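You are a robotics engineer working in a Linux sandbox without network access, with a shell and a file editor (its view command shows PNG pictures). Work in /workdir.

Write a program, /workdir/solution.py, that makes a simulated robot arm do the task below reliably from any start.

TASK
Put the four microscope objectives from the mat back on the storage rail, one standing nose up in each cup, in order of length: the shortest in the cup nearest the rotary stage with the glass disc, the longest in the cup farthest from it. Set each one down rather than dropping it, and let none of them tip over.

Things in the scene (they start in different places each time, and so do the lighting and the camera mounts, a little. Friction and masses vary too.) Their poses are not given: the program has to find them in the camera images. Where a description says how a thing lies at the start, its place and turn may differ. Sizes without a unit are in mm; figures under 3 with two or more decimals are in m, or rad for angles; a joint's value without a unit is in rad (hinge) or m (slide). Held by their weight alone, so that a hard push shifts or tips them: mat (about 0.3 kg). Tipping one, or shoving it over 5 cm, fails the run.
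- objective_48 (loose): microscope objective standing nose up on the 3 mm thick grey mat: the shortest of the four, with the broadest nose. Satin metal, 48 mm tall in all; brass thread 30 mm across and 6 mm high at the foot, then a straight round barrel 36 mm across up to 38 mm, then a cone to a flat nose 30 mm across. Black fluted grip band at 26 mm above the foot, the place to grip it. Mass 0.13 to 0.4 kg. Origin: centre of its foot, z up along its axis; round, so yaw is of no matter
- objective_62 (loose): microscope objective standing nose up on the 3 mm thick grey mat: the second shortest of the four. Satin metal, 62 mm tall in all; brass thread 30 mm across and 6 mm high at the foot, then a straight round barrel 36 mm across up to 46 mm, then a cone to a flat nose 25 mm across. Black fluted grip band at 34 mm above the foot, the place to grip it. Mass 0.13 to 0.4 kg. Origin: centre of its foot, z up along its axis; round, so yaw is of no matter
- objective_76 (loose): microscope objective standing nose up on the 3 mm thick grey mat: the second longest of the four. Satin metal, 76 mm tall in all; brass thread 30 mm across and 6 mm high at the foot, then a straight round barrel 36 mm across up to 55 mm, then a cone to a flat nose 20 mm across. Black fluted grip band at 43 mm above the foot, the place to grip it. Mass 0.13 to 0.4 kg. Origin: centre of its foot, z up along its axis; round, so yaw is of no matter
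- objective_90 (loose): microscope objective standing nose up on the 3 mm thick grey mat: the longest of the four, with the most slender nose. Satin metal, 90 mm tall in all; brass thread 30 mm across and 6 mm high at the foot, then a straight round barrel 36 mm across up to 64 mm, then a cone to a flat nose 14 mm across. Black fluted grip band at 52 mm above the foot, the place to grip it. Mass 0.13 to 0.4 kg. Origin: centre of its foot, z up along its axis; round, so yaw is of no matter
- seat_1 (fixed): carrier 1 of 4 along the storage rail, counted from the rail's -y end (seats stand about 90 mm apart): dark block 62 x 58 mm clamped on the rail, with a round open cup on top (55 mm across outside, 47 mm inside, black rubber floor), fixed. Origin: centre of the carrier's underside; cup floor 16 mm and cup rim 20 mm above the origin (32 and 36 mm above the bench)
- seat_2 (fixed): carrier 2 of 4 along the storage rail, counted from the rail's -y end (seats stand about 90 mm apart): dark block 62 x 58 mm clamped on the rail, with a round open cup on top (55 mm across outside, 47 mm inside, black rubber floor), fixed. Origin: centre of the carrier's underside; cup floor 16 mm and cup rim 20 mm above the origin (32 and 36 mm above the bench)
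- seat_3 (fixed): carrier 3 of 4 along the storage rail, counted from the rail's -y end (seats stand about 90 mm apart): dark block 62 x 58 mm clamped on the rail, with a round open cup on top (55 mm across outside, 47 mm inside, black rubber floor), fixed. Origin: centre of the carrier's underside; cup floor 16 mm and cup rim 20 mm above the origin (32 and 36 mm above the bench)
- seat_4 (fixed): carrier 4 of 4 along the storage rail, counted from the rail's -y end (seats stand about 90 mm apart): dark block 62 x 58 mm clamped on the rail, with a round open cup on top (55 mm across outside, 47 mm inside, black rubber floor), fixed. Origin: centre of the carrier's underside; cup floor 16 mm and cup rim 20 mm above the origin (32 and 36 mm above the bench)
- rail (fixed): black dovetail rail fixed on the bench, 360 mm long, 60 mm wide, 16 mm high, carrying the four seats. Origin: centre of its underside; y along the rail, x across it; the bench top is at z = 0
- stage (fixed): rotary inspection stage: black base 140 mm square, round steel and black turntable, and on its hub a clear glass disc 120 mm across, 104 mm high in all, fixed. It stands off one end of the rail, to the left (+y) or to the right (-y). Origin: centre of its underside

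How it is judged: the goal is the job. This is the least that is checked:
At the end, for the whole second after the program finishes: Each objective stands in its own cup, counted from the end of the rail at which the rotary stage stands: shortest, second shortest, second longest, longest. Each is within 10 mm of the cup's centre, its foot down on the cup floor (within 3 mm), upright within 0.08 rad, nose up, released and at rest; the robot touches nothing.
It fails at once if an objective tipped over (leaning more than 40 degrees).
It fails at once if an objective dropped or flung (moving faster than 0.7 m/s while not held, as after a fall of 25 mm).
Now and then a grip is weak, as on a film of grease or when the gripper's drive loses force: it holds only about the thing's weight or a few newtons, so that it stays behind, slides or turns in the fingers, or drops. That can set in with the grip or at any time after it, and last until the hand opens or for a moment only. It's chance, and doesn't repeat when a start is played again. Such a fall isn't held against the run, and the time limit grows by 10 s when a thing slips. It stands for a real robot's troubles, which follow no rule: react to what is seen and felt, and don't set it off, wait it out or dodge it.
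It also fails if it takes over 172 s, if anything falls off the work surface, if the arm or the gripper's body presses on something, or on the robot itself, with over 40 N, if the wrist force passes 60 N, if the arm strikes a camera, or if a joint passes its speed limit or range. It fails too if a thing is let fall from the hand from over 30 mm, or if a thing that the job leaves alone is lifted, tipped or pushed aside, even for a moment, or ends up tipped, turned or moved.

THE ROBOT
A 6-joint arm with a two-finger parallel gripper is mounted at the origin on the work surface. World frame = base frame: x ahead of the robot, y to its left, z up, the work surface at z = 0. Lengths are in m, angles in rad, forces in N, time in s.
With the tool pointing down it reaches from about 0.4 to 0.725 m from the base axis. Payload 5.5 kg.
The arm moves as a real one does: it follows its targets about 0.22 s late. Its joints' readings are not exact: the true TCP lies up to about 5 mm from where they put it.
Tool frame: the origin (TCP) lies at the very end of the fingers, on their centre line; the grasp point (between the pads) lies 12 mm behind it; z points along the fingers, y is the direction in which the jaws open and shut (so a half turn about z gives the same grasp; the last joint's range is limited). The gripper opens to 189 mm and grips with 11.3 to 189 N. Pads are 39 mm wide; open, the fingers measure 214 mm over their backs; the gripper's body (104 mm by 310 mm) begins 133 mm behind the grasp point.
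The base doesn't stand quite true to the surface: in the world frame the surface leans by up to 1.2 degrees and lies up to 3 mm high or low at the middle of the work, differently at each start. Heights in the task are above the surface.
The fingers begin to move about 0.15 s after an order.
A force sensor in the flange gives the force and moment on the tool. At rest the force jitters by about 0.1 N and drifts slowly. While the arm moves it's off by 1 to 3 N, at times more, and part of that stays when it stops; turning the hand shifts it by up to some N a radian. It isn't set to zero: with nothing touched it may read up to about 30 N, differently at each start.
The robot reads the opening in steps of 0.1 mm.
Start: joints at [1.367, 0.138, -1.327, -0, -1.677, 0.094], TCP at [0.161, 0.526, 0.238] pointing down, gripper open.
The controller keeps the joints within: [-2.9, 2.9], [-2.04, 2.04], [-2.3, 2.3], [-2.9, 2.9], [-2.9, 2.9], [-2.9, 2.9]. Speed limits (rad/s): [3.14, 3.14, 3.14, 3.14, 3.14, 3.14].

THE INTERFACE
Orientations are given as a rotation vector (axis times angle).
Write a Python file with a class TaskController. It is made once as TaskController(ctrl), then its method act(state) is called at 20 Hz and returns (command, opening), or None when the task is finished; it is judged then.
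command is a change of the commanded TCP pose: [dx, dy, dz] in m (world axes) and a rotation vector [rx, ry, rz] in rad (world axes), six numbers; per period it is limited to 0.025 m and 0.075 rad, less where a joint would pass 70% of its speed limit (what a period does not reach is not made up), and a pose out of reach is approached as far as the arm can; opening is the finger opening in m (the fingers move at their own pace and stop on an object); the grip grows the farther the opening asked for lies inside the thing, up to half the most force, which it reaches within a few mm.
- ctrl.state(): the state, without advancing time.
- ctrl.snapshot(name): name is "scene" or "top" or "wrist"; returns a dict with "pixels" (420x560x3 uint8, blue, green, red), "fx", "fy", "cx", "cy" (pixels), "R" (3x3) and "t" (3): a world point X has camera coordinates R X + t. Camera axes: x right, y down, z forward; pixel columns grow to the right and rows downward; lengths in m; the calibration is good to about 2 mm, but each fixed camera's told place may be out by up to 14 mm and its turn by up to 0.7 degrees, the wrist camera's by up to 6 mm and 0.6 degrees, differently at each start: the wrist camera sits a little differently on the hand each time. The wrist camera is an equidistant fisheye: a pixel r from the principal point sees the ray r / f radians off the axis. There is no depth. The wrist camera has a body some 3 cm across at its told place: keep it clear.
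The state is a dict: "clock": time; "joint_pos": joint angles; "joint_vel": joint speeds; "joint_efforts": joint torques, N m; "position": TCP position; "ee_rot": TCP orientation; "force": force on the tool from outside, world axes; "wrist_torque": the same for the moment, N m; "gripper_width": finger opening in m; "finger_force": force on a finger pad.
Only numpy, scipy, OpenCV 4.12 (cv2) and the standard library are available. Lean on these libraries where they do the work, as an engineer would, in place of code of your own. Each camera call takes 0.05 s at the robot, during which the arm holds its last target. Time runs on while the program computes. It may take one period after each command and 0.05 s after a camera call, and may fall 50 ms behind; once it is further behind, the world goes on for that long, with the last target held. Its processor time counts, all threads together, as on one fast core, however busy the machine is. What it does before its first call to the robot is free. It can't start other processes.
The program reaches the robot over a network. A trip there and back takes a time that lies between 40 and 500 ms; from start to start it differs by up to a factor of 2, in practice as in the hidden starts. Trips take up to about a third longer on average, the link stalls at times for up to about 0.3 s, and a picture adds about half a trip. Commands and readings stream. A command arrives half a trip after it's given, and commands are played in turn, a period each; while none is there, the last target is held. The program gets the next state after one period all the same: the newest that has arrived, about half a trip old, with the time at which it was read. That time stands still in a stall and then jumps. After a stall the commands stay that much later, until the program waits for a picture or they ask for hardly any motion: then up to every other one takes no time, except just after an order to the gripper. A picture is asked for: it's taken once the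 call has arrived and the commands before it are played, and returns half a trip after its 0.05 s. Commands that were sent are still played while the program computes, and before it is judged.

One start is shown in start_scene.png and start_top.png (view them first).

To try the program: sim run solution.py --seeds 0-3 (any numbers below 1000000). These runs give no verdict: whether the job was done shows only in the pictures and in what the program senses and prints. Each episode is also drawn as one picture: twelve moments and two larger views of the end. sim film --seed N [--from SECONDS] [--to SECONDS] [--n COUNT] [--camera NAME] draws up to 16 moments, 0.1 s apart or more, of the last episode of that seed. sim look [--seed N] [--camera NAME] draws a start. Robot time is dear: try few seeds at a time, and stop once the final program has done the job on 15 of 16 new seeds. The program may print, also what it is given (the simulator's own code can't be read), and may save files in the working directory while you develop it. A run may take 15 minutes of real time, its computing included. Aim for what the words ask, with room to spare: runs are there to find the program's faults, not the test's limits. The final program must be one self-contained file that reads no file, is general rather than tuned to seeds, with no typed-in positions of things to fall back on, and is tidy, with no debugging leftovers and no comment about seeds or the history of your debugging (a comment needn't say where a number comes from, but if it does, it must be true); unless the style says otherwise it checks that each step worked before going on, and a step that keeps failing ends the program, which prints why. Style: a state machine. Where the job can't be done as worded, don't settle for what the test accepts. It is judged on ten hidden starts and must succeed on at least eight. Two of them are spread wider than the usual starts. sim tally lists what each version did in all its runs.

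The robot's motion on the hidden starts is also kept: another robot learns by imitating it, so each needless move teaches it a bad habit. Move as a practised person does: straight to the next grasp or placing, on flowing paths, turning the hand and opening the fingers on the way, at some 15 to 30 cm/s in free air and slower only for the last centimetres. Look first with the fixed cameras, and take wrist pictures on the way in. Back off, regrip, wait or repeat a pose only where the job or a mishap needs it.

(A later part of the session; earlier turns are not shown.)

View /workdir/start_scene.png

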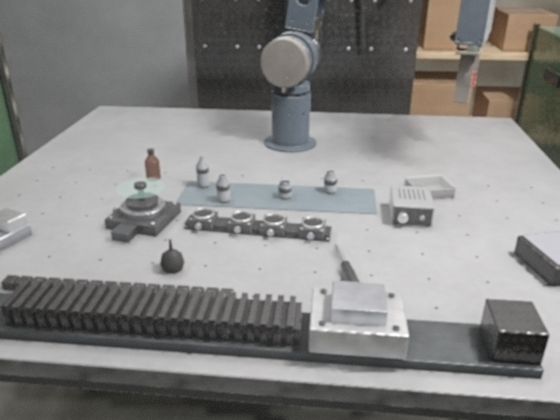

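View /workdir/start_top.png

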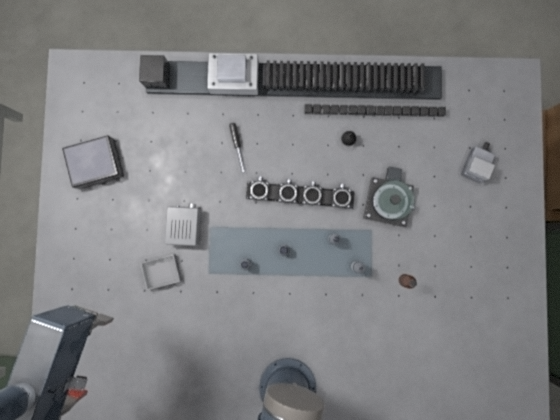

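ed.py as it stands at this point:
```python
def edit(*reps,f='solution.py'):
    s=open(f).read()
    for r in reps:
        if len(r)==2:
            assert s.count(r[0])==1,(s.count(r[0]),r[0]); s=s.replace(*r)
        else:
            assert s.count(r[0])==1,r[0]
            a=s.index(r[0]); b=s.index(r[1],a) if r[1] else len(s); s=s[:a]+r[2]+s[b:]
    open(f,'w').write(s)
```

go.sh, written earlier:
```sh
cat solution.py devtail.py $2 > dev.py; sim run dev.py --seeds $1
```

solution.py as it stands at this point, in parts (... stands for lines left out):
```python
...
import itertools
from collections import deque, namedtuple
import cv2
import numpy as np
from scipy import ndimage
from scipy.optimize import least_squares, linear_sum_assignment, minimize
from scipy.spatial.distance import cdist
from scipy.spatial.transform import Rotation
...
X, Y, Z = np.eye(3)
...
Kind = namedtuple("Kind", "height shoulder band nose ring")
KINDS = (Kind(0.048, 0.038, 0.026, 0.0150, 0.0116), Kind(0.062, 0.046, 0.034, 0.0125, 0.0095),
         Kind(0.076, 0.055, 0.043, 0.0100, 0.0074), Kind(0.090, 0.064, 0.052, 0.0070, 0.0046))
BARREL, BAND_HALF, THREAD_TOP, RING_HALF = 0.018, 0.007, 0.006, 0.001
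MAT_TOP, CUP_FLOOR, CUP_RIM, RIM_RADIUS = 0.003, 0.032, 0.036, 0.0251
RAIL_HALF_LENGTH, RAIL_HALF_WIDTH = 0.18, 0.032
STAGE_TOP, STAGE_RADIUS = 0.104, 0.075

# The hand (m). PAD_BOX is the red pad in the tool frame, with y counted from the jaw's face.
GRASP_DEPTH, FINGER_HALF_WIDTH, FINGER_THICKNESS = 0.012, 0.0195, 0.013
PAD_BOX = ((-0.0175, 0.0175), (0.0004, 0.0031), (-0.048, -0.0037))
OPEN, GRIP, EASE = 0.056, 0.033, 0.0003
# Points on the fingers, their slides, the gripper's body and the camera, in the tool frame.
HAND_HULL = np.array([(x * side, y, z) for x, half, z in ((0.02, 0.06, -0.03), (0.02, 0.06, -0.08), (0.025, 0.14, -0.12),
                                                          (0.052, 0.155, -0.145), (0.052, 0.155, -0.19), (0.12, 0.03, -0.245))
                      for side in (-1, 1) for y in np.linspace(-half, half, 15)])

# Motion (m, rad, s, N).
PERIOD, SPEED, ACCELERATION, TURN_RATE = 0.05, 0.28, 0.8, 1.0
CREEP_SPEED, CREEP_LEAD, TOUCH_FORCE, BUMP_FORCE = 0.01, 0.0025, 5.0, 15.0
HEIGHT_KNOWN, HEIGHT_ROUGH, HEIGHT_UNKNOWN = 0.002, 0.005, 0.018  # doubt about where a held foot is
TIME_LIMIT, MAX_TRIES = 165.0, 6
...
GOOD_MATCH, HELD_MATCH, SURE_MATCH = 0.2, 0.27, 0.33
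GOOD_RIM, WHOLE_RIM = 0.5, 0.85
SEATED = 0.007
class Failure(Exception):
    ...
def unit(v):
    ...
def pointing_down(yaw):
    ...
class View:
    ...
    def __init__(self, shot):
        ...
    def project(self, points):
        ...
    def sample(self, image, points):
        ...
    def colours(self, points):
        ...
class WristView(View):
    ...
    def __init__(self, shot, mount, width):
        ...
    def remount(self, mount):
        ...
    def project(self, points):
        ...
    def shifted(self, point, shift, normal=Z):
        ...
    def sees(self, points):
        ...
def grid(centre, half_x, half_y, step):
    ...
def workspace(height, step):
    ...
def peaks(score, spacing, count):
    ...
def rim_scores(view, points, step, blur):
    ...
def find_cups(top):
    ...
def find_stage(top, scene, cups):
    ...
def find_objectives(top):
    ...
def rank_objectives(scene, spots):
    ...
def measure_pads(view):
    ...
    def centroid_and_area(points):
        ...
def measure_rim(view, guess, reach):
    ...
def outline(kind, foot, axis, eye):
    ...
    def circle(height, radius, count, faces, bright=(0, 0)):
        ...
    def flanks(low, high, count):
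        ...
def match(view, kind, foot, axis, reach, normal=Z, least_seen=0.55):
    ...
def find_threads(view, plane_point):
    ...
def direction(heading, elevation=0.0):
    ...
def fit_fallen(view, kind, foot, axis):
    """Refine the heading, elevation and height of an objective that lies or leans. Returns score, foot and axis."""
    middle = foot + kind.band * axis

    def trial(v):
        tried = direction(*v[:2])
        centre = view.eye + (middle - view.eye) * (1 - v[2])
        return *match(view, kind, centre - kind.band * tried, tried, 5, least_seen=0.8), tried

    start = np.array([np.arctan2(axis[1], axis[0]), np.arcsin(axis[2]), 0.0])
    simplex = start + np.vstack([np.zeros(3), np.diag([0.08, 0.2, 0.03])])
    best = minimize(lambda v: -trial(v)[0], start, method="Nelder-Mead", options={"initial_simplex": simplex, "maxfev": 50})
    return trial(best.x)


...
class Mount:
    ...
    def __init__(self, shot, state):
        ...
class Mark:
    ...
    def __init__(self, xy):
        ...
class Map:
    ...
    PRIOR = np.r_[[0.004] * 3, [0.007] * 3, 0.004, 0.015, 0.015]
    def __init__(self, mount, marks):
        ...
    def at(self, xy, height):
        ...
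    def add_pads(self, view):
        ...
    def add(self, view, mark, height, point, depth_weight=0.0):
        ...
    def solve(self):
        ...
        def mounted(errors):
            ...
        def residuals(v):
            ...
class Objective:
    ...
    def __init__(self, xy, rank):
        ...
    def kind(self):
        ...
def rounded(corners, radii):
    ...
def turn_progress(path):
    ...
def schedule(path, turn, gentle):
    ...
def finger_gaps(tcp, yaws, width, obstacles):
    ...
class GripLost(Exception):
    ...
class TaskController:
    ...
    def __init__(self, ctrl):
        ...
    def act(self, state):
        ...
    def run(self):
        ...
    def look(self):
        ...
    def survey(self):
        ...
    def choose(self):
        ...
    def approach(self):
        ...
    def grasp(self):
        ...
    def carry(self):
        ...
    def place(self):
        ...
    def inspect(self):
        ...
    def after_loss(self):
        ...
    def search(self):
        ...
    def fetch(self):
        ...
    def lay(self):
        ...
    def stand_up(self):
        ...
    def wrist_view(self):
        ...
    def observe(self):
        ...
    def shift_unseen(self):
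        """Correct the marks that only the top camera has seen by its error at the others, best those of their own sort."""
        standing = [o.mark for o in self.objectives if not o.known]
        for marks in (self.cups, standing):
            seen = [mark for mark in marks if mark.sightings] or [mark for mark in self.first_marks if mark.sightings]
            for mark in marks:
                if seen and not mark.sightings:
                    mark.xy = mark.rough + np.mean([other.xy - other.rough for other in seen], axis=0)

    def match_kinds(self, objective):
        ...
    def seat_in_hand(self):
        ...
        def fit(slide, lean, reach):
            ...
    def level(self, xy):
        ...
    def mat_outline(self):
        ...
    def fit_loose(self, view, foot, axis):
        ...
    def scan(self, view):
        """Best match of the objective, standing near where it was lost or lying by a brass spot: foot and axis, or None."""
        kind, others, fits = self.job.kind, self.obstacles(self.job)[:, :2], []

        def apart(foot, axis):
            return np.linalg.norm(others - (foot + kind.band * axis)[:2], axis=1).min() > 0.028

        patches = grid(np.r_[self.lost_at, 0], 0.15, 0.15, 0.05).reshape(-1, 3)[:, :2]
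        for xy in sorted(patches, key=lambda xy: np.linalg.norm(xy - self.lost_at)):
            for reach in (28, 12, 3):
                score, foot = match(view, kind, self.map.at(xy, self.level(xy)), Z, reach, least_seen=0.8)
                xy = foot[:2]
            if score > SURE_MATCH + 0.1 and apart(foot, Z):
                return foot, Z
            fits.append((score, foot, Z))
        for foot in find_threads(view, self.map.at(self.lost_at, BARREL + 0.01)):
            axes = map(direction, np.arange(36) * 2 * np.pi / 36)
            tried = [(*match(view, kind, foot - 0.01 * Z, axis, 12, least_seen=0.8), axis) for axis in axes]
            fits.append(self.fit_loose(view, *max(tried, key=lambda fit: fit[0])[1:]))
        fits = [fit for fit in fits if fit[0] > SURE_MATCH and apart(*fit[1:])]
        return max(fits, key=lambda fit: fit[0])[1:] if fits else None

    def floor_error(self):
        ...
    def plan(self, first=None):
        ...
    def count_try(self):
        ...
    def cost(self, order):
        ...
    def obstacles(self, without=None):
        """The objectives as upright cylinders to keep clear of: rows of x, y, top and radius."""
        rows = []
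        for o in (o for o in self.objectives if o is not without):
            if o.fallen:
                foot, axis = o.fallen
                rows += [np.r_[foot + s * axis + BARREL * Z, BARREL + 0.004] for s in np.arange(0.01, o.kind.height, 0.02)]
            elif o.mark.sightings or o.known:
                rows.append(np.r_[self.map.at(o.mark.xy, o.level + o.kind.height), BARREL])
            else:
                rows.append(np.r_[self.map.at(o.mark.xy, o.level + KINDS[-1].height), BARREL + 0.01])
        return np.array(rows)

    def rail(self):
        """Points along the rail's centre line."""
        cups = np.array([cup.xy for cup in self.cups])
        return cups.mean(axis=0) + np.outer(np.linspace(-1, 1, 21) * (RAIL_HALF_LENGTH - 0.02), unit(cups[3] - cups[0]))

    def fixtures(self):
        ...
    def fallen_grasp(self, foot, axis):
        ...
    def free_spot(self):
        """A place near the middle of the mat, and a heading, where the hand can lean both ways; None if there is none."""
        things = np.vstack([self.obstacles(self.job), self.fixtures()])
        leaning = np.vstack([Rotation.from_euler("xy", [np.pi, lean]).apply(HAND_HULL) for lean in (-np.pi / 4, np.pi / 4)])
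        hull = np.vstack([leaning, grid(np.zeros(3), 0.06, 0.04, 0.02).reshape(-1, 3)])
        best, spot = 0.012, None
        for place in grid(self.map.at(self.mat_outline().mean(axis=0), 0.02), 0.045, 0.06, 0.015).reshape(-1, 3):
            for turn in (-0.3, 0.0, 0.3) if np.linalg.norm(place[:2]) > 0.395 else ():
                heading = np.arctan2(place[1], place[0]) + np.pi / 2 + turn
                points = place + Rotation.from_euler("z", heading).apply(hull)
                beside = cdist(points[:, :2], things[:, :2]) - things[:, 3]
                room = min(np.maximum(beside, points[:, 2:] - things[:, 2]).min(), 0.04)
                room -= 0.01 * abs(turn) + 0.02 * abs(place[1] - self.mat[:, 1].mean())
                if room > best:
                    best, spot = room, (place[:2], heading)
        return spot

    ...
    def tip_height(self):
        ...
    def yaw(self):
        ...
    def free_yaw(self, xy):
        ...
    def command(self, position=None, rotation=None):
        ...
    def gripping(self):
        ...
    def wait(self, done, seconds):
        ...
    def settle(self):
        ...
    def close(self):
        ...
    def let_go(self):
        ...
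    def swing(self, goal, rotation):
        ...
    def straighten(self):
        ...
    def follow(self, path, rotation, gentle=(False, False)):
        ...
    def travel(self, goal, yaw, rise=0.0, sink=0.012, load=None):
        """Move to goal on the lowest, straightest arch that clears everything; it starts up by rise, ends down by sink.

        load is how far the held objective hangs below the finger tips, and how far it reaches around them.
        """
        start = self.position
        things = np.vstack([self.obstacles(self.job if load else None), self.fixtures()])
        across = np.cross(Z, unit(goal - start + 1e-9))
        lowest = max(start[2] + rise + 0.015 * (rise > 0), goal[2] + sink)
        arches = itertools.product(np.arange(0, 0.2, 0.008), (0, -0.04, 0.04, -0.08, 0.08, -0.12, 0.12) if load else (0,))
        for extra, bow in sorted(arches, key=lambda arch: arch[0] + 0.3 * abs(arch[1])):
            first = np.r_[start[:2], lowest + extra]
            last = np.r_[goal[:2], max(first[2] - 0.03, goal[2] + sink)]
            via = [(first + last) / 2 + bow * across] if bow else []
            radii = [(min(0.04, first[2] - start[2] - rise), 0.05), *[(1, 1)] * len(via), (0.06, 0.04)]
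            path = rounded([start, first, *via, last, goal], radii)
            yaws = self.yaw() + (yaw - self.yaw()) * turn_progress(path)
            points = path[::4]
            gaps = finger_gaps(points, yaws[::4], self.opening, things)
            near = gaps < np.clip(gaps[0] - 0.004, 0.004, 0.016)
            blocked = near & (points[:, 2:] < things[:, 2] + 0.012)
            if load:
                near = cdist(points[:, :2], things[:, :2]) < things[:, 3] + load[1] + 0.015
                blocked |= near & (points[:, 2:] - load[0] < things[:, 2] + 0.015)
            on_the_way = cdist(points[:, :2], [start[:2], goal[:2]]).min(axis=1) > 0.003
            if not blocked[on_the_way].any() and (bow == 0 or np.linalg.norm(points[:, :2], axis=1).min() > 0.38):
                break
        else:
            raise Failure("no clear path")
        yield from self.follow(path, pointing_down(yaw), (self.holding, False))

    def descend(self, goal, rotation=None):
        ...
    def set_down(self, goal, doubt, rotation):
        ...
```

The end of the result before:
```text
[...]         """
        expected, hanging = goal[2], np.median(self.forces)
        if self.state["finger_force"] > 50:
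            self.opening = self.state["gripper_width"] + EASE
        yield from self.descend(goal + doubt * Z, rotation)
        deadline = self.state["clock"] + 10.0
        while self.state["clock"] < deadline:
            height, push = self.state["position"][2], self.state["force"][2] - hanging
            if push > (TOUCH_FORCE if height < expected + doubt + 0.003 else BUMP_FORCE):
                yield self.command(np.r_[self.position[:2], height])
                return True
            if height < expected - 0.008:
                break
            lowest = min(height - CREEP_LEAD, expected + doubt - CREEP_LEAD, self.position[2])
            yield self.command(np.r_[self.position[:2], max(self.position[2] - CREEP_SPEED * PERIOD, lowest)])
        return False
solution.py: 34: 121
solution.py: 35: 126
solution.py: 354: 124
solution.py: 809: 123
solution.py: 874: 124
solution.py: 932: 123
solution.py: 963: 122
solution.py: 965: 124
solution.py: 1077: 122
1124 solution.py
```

```bash
cd /workdir; python3 - <<'E'
from ed import edit
edit(("HAND_HULL = np.array(","# Motion",'''HAND_SLICES = ((0.02, 0.06, -0.03), (0.02, 0.06, -0.08), (0.025, 0.14, -0.12),
               (0.052, 0.155, -0.145), (0.052, 0.155, -0.19), (0.12, 0.03, -0.245))
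HAND_HULL = np.array([(side * x, y, z) for x, half, z in HAND_SLICES
                      for side in (-1, 1) for y in np.linspace(-half, half, 15)])

'''),
("# Points on the fingers, their slides, the gripper's body and the camera, in the tool frame.","# Half sizes in x and y, and z, of slices through the fingers, their slides, the gripper's body and the camera."),
('''    best = minimize(lambda v: -trial(v)[0], start, method="Nelder-Mead", options={"initial_simplex": simplex, "maxfev": 50})
    return trial(best.x)''','''    options = {"initial_simplex": simplex, "maxfev": 50}
    return trial(minimize(lambda v: -trial(v)[0], start, method="Nelder-Mead", options=options).x)'''),
("by its error at the others, best those of their own sort.","by its error at others, of their sort if possible."),
("Best match of the objective, standing near where it was lost or lying by a brass spot: foot and axis, or None.","Foot and axis of the objective, standing near where it was lost or lying by a brass spot; or None."),
("                rows += [np.r_[foot + s * axis + BARREL * Z, BARREL + 0.004] for s in np.arange(0.01, o.kind.height, 0.02)]","                centres = foot + np.outer(np.arange(0.01, o.kind.height, 0.02), axis)\n                rows += [np.r_[centre + BARREL * Z, BARREL + 0.004] for centre in centres]"),
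("        return cups.mean(axis=0) + np.outer(np.linspace(-1, 1, 21) * (RAIL_HALF_LENGTH - 0.02), unit(cups[3] - cups[0]))","        along = np.linspace(-1, 1, 21) * (RAIL_HALF_LENGTH - 0.02)\n        return cups.mean(axis=0) + np.outer(along, unit(cups[3] - cups[0]))"),
("where the hand can lean both ways; None if there is none.","where the hand can lean both ways; or None."),
("        leaning = np.vstack([Rotation.from_euler(\"xy\", [np.pi, lean]).apply(HAND_HULL) for lean in (-np.pi / 4, np.pi / 4)])\n        hull = np.vstack([leaning,","        leaning = [Rotation.from_euler(\"xy\", [np.pi, lean]).apply(HAND_HULL) for lean in (-np.pi / 4, np.pi / 4)]\n        hull = np.vstack([*leaning,"),
("        arches = itertools.product(np.arange(0, 0.2, 0.008), (0, -0.04, 0.04, -0.08, 0.08, -0.12, 0.12) if load else (0,))","        bows = (0, -0.04, 0.04, -0.08, 0.08, -0.12, 0.12) if load else (0,)\n        arches = itertools.product(np.arange(0, 0.2, 0.008), bows)"),
)
E
awk 'length>120' solution.py; sim run solution.py --seeds 200-203;  sim run solution.py --seeds 204-207
```

```text
seed 200: ran (31.78 s)
  peaks (forces smoothed over 0.04 s; joint_speed as a share of its limit): {'wrist_N': 19.42, 'joint_speed': 0.29}
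  printed:
    Done: the four objectives stand in their cups, at most 1.2 mm off centre.
seed 201: ran (35.29 s, 0.06 s of it while the program computed)
  peaks (forces smoothed over 0.04 s; joint_speed as a share of its limit): {'wrist_N': 23.27, 'joint_speed': 0.37}
  printed:
    Done: the four objectives stand in their cups, at most 1.4 mm off centre.
seed 202: ran (43.57 s, 0.05 s of it while the program computed)
  peaks (forces smoothed over 0.04 s; joint_speed as a share of its limit): {'wrist_N': 24.54, 'joint_speed': 0.26}
  printed:
    Lost the grip in state 'carry'.
    Lost the grip in state 'carry'.
    Done: the four objectives stand in their cups, at most 1.5 mm off centre.
seed 203: ran (34.33 s, 0.06 s of it while the program computed)
  peaks (forces smoothed over 0.04 s; joint_speed as a share of its limit): {'wrist_N': 23.69, 'joint_speed': 0.28}
  printed:
    Done: the four objectives stand in their cups, at most 0.9 mm off centre.
seed 200 drawn, picture: /workdir/pics/film_30_200.png
seed 201 drawn, picture: /workdir/pics/film_30_201.png
seed 202 drawn, picture: /workdir/pics/film_30_202.png
seed 203 drawn, picture: /workdir/pics/film_30_203.png
4 run
seed 204: ran (31.73 s, 0.07 s of it while the program computed)
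  peaks (forces smoothed over 0.04 s; joint_speed as a share of its limit): {'wrist_N': 21.29, 'joint_speed': 0.26}
  printed:
    Done: the four objectives stand in their cups, at most 1.3 mm off centre.
seed 205: ran (32.95 s, 0.06 s of it while the program computed)
  peaks (forces smoothed over 0.04 s; joint_speed as a share of its limit): {'wrist_N': 21.18, 'joint_speed': 0.27}
  printed:
    Done: the four objectives stand in their cups, at most 0.7 mm off centre.
seed 206: ran (33.42 s, 0.06 s of it while the program computed)
  peaks (forces smoothed over 0.04 s; joint_speed as a share of its limit): {'wrist_N': 24.81, 'joint_speed': 0.25}
  printed:
    Done: the four objectives stand in their cups, at most 1.3 mm off centre.
seed 207: ran (34.27 s)
  peaks (forces smoothed over 0.04 s; joint_speed as a share of its limit): {'wrist_N': 19.92, 'joint_speed': 0.3}
  printed:
    Done: the four objectives stand in their cups, at most 2.0 mm off centre.
seed 204 drawn, picture: /workdir/pics/film_34_204.png
seed 205 drawn, picture: /workdir/pics/film_34_205.png
seed 206 drawn, picture: /workdir/pics/film_34_206.png
seed 207 drawn, picture: /workdir/pics/film_34_207.png
4 run
```

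View /workdir/pics/film_30_202.png

```bash
cd /workdir; python3 - <<'E'
import pickle,numpy as np,cv2
P,L=pickle.load(open('data/run014.pkl','rb'))
t=np.array([l[0]['clock'] for l in L]);p=np.array([l[0]['position'] for l in L]);k=np.r_[True,np.diff(t)>0.01];t,p=t[k],p[k]
v=np.linalg.norm(np.diff(p,axis=0),axis=1)/np.diff(t)
im=np.full((900,1600,3),255,np.uint8)
pl=lambda x,y,c:cv2.polylines(im,[np.int32(np.c_[x,y])],False,c,1,cv2.LINE_AA)
pl(t[1:]*40,300-v*800,(0,0,255));pl(t*40,300-p[:,2]*1200,(255,0,0));pl([0,1600],[300,300],(0,0,0));pl([0,1600],[180,180],(200,200,200))
pl(500-p[:,1]*1200,1100-p[:,0]*1100,(0,0,0));pl(900+(p[:,0]-.35)*1700,850-p[:,2]*1700,(0,0,0))
cv2.imwrite('m.png',im)
E
```

View /workdir/m.png

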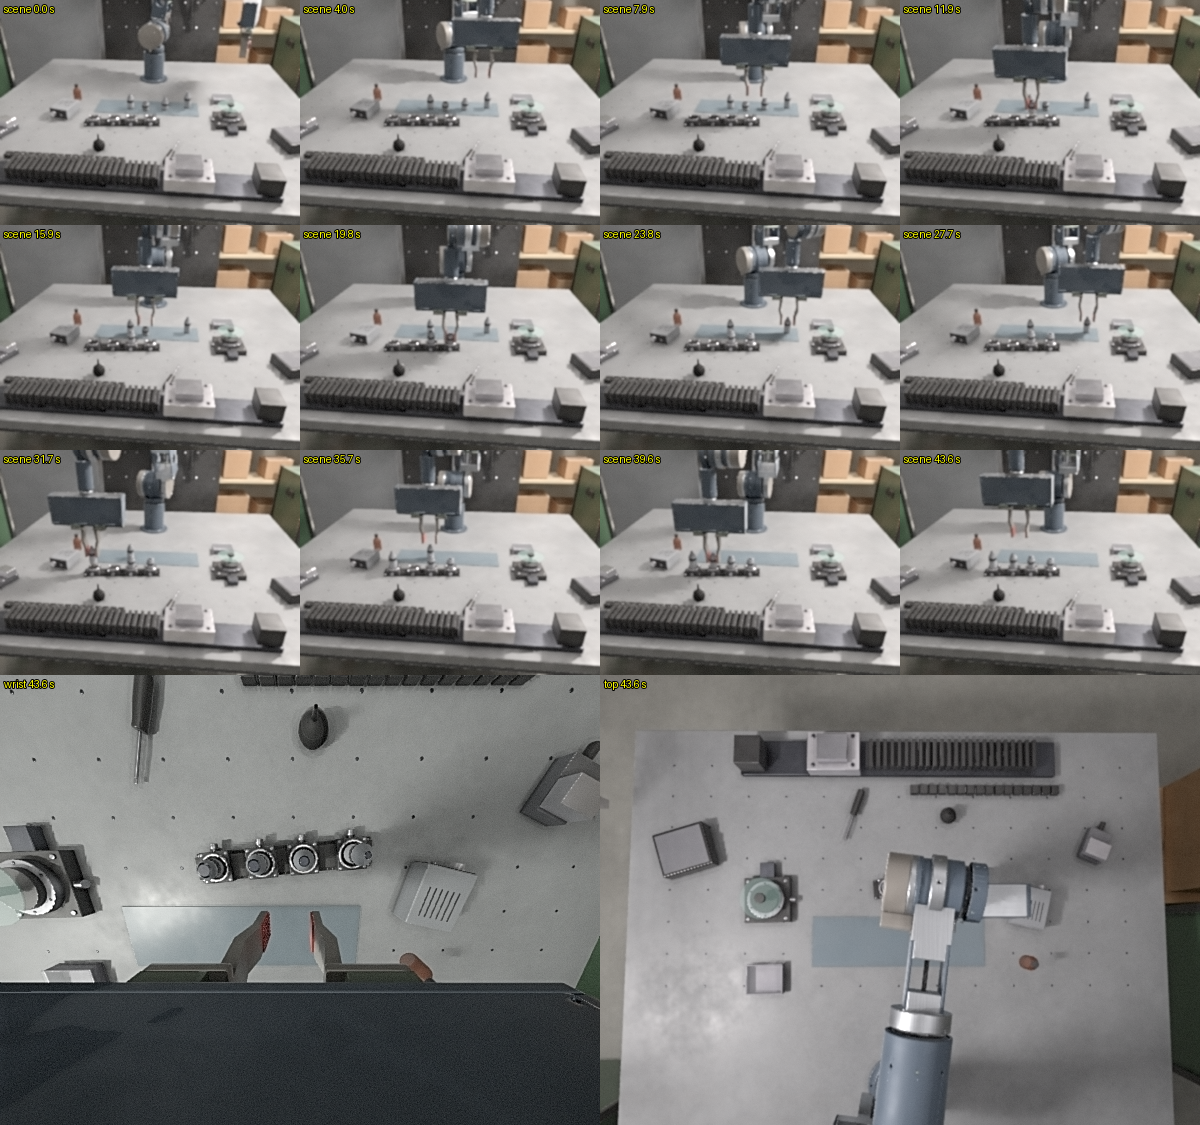

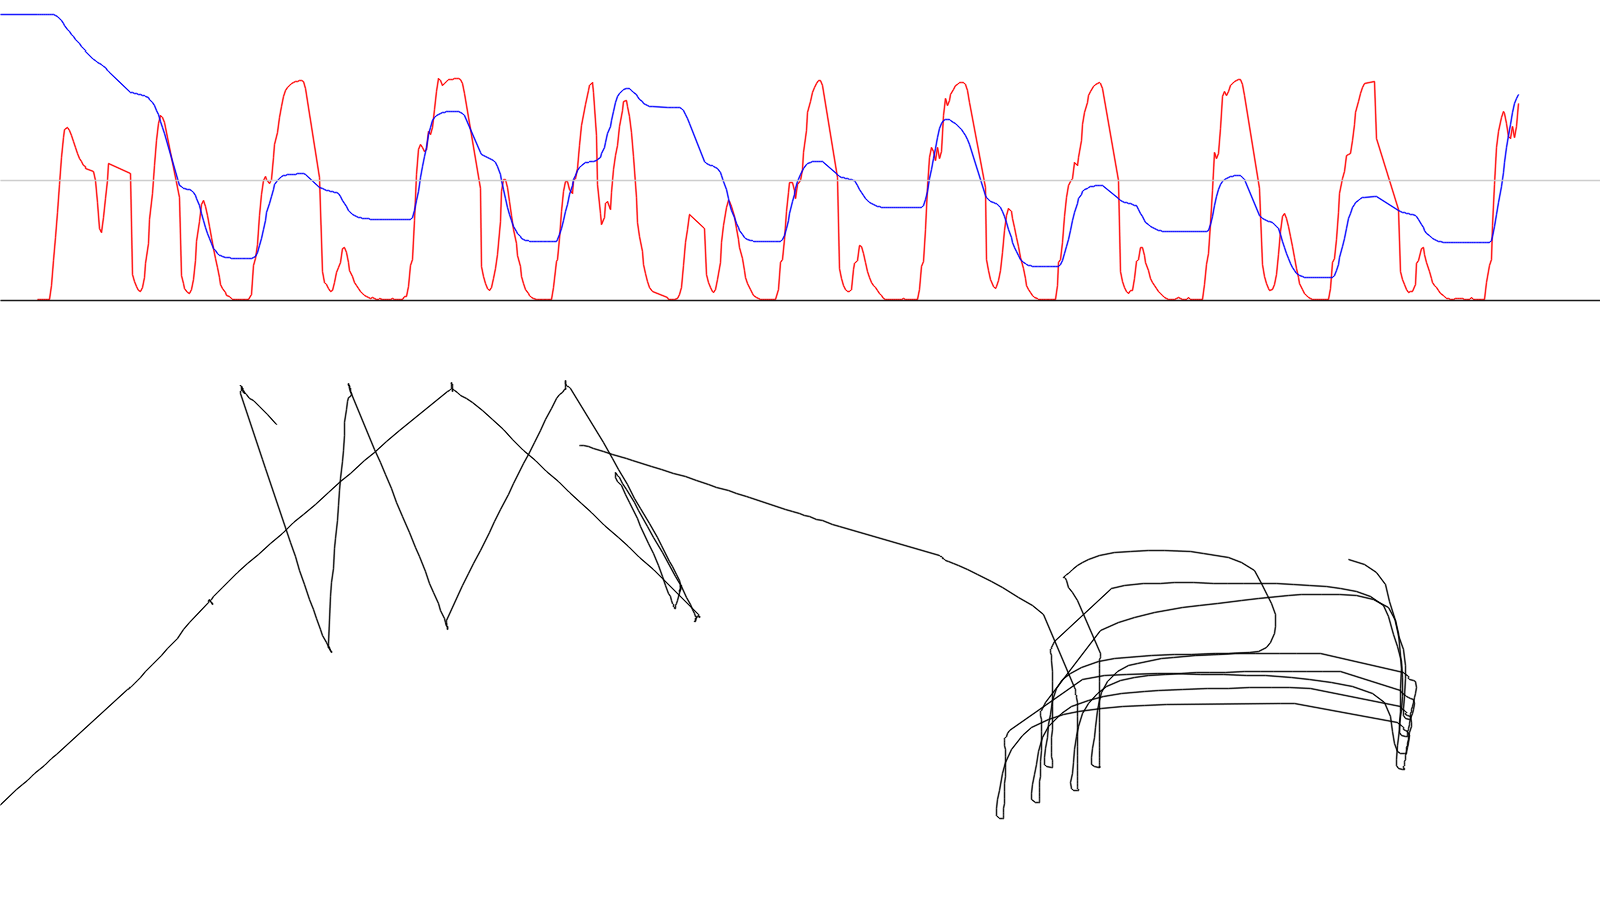

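```bash
cd /workdir; sim run solution.py --seeds 208-211 | grep -v drawn;  sim run solution.py --seeds 212-215 | grep -v drawn; python3 - <<'E'
import cv2,glob,numpy as np
T=[]
for s in range(200,216):
  im=cv2.imread(glob.glob(f'pics/film_*_{s}.png')[0]); a=cv2.resize(im[515:610,920:1180],(480,175),interpolation=cv2.INTER_CUBIC); b=cv2.resize(im[755:935,0:600],(480,144)); t=np.vstack([a,b]); cv2.putText(t,str(s),(3,18),0,.6,(0,0,255),2); T.append(t)
cv2.imwrite('m.png',np.vstack([np.hstack(T[k:k+4]) for k in range(0,16,4)]))
E
```

View /workdir/m.png

```text
seed 208: ran (36.43 s)
  peaks (forces smoothed over 0.04 s; joint_speed as a share of its limit): {'wrist_N': 20.67, 'joint_speed': 0.26}
  printed:
    Done: the four objectives stand in their cups, at most 1.3 mm off centre.
seed 209: ran (36.49 s, 0.06 s of it while the program computed)
  peaks (forces smoothed over 0.04 s; joint_speed as a share of its limit): {'wrist_N': 26.54, 'joint_speed': 0.31}
  printed:
    Done: the four objectives stand in their cups, at most 1.7 mm off centre.
seed 210: ran (37.79 s, 0.16 s of it while the program computed)
  peaks (forces smoothed over 0.04 s; joint_speed as a share of its limit): {'wrist_N': 33.75, 'joint_speed': 0.3}
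  printed:
    Lost the grip in state 'carry'.
    Done: the four objectives stand in their cups, at most 1.6 mm off centre.
seed 211: ran (34.48 s, 0.05 s of it while the program computed)
  peaks (forces smoothed over 0.04 s; joint_speed as a share of its limit): {'wrist_N': 22.74, 'joint_speed': 0.35}
  printed:
    Done: the four objectives stand in their cups, at most 1.8 mm off centre.
4 run
seed 212: ran (36.99 s, 0.28 s of it while the program computed)
  peaks (forces smoothed over 0.04 s; joint_speed as a share of its limit): {'wrist_N': 28.0, 'joint_speed': 0.27}
  printed:
    Done: the four objectives stand in their cups, at most 2.0 mm off centre.
seed 213: ran (36.18 s)
  peaks (forces smoothed over 0.04 s; joint_speed as a share of its limit): {'wrist_N': 18.35, 'joint_speed': 0.3}
  printed:
    Lost the grip in state 'carry'.
    Done: the four objectives stand in their cups, at most 1.2 mm off centre.
seed 214: ran (31.98 s)
  peaks (forces smoothed over 0.04 s; joint_speed as a share of its limit): {'wrist_N': 27.73, 'joint_speed': 0.26}
  printed:
    Done: the four objectives stand in their cups, at most 1.0 mm off centre.
seed 215: ran (39.62 s, 0.12 s of it while the program computed)
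  peaks (forces smoothed over 0.04 s; joint_speed as a share of its limit): {'wrist_N': 24.32, 'joint_speed': 0.42}
  printed:
    Done: the four objectives stand in their cups, at most 2.8 mm off centre.
4 run
```

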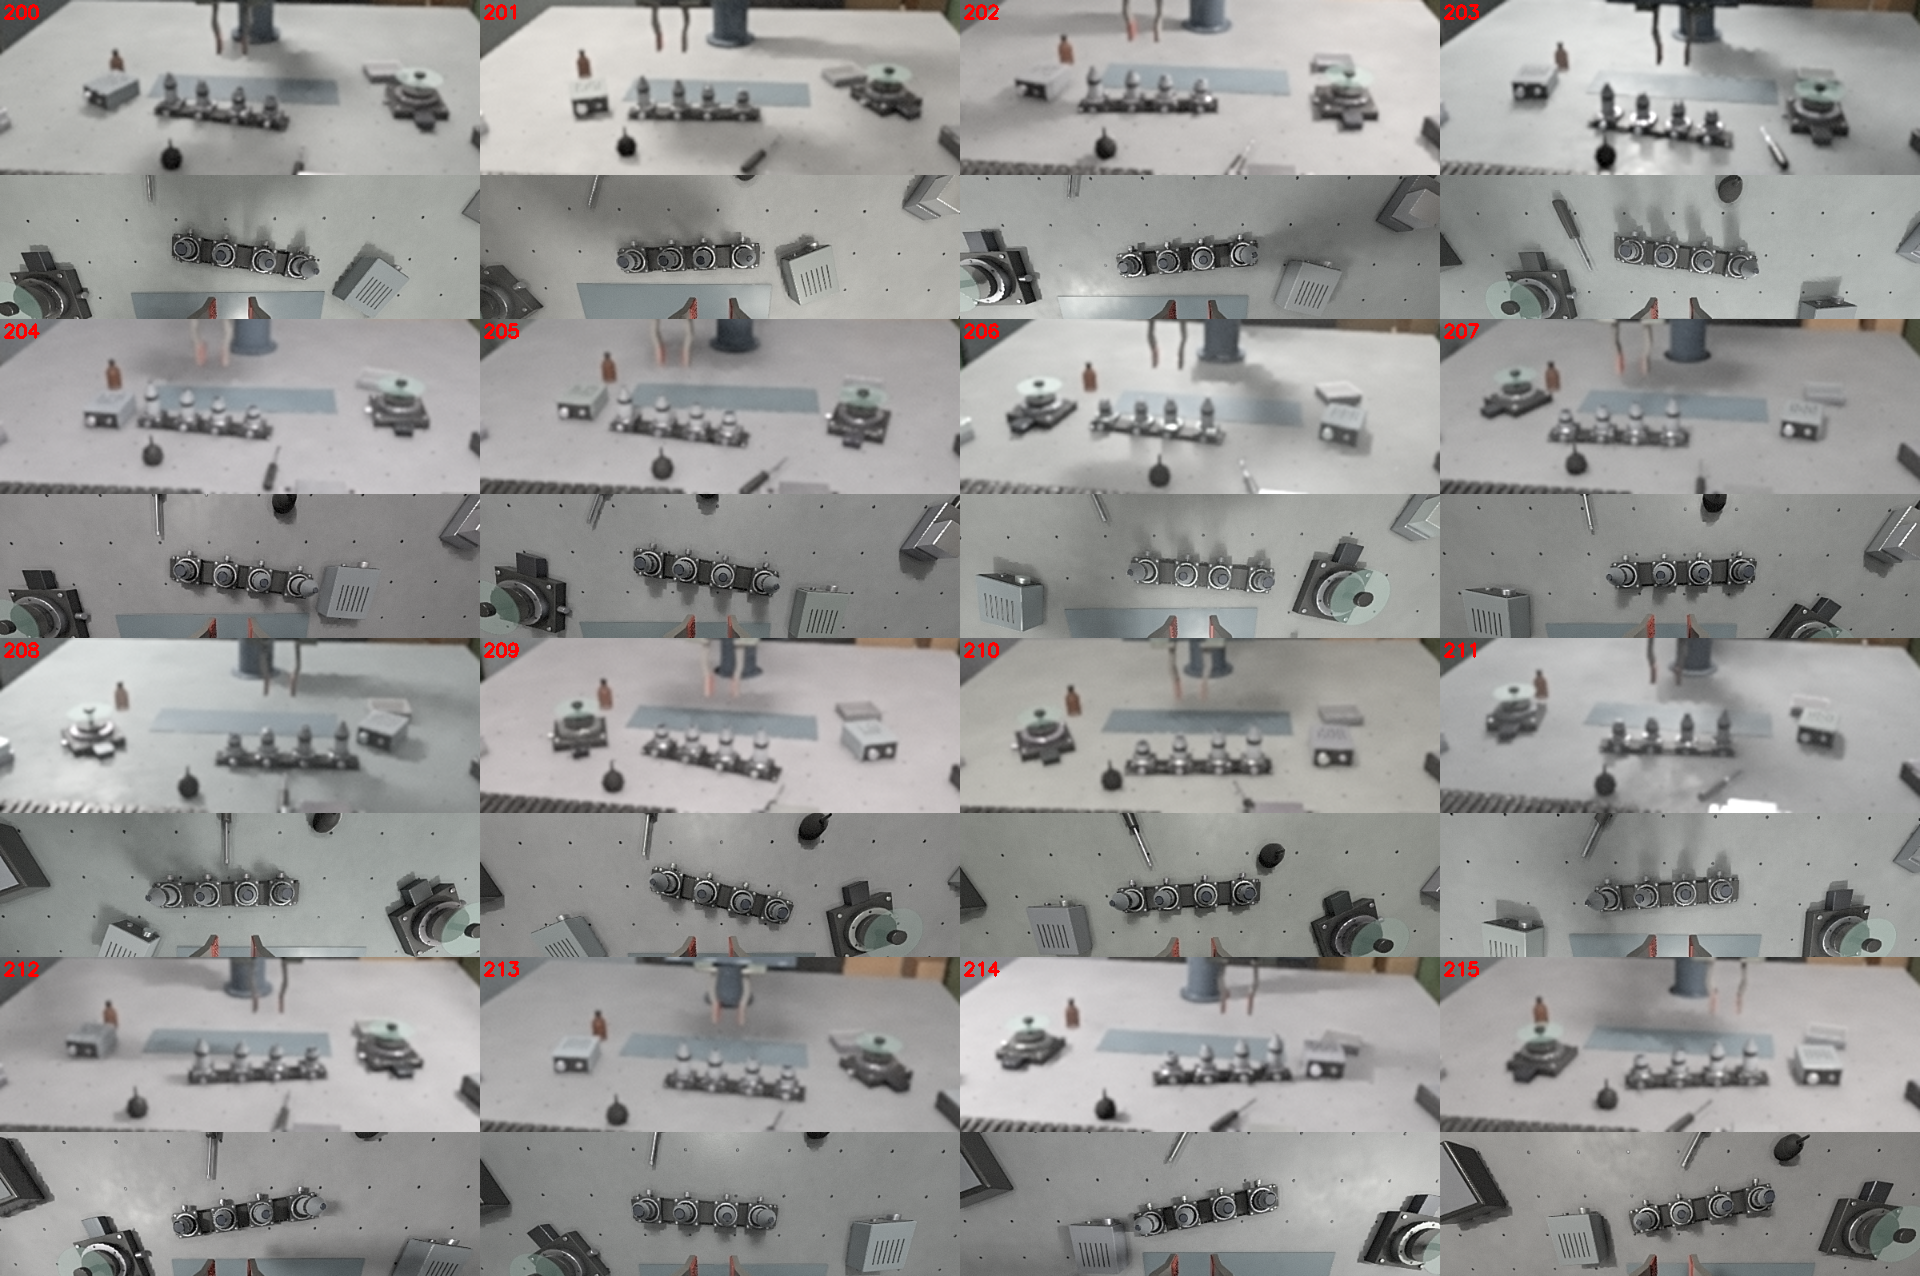

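```bash
cd /workdir; sim tally | tail -30; grep -n -i -E 'seed|note\(|debug|open\(' solution.py; mkdir -p dev; mv t*.py probe*.py inj* dev.py devtail.py ed.py go.sh replay.py show.py padfit.py vis.py solution_instrumented.py m.png m2.png looks data dev/; ls; ls pics/film_*_210.png; cp pics/film_*_210.png dev/last.png
```

View /workdir/dev/last.png

```text
versions 1-1: 1 runs
version 2, probe2.py: 7 runs, on seeds 1-3,10-13; peak wrist force 2 N, highest fall 0 mm, largest shift of a thing to be left alone 0 mm
version 3, dev.py: 1 runs, on seeds 0; peak wrist force 24 N, highest fall 6 mm, largest shift of a thing to be left alone 0 mm
version 4, dev.py: 4 runs, on seeds 1-4; peak wrist force 39 N, highest fall 0 mm, largest shift of a thing to be left alone 0 mm
version 5, dev.py: 3 runs, on seeds 5-7; peak wrist force 6 N, highest fall 50 mm, largest shift of a thing to be left alone 0 mm
version 6, dev.py: 2 runs, on seeds 6-7; peak wrist force 25 N, highest fall 50 mm, largest shift of a thing to be left alone 0 mm
version 7, dev.py: 1 runs, on seeds 157; peak wrist force 22 N, highest fall 19 mm, largest shift of a thing to be left alone 0 mm
version 8, dev.py: 1 runs, on seeds 124; peak wrist force 19 N, highest fall 0 mm, largest shift of a thing to be left alone 0 mm
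version 9, dev.py: 1 runs, on seeds 125; peak wrist force 62 N, highest fall 51 mm, largest shift of a thing to be left alone 0 mm
version 10, dev.py: 1 runs, on seeds 125; peak wrist force 24 N, highest fall 51 mm, largest shift of a thing to be left alone 0 mm
version 11, dev.py: 2 runs, on seeds 20-21; peak wrist force 23 N, highest fall 39 mm, largest shift of a thing to be left alone 0 mm
version 12, dev.py: 2 runs, on seeds 22-23; peak wrist force 24 N, highest fall 0 mm, largest shift of a thing to be left alone 0 mm
version 13, solution.py as it stands: 16 runs, on seeds 200-215; peak wrist force 34 N, highest fall 0 mm, largest shift of a thing to be left alone 0 mm
dev
pics
solution.py
start_scene.png
start_top.png
pics/film_38_210.png
```

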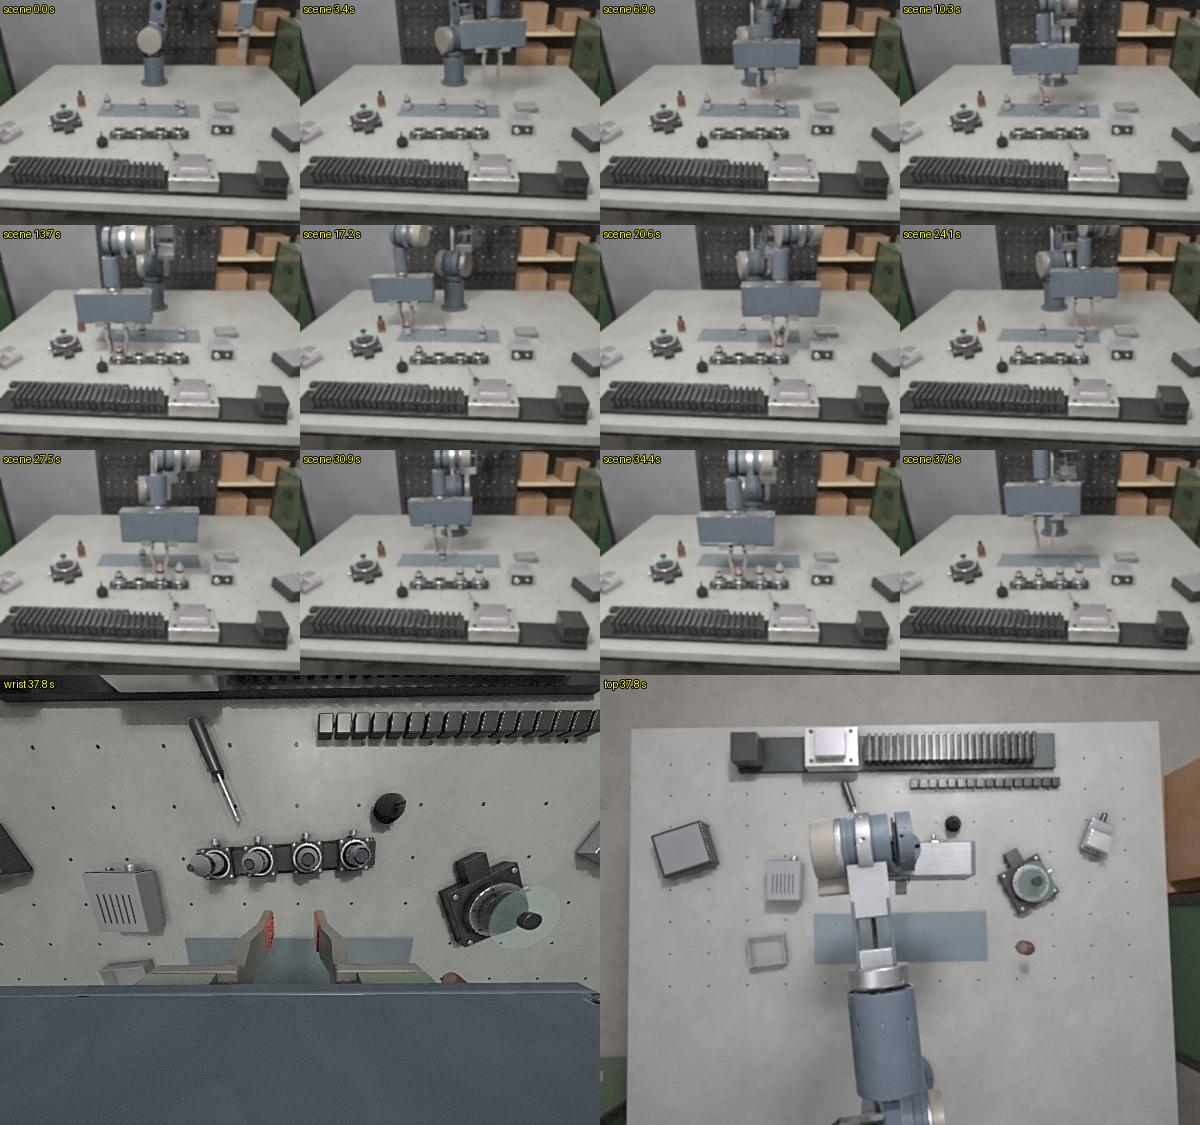

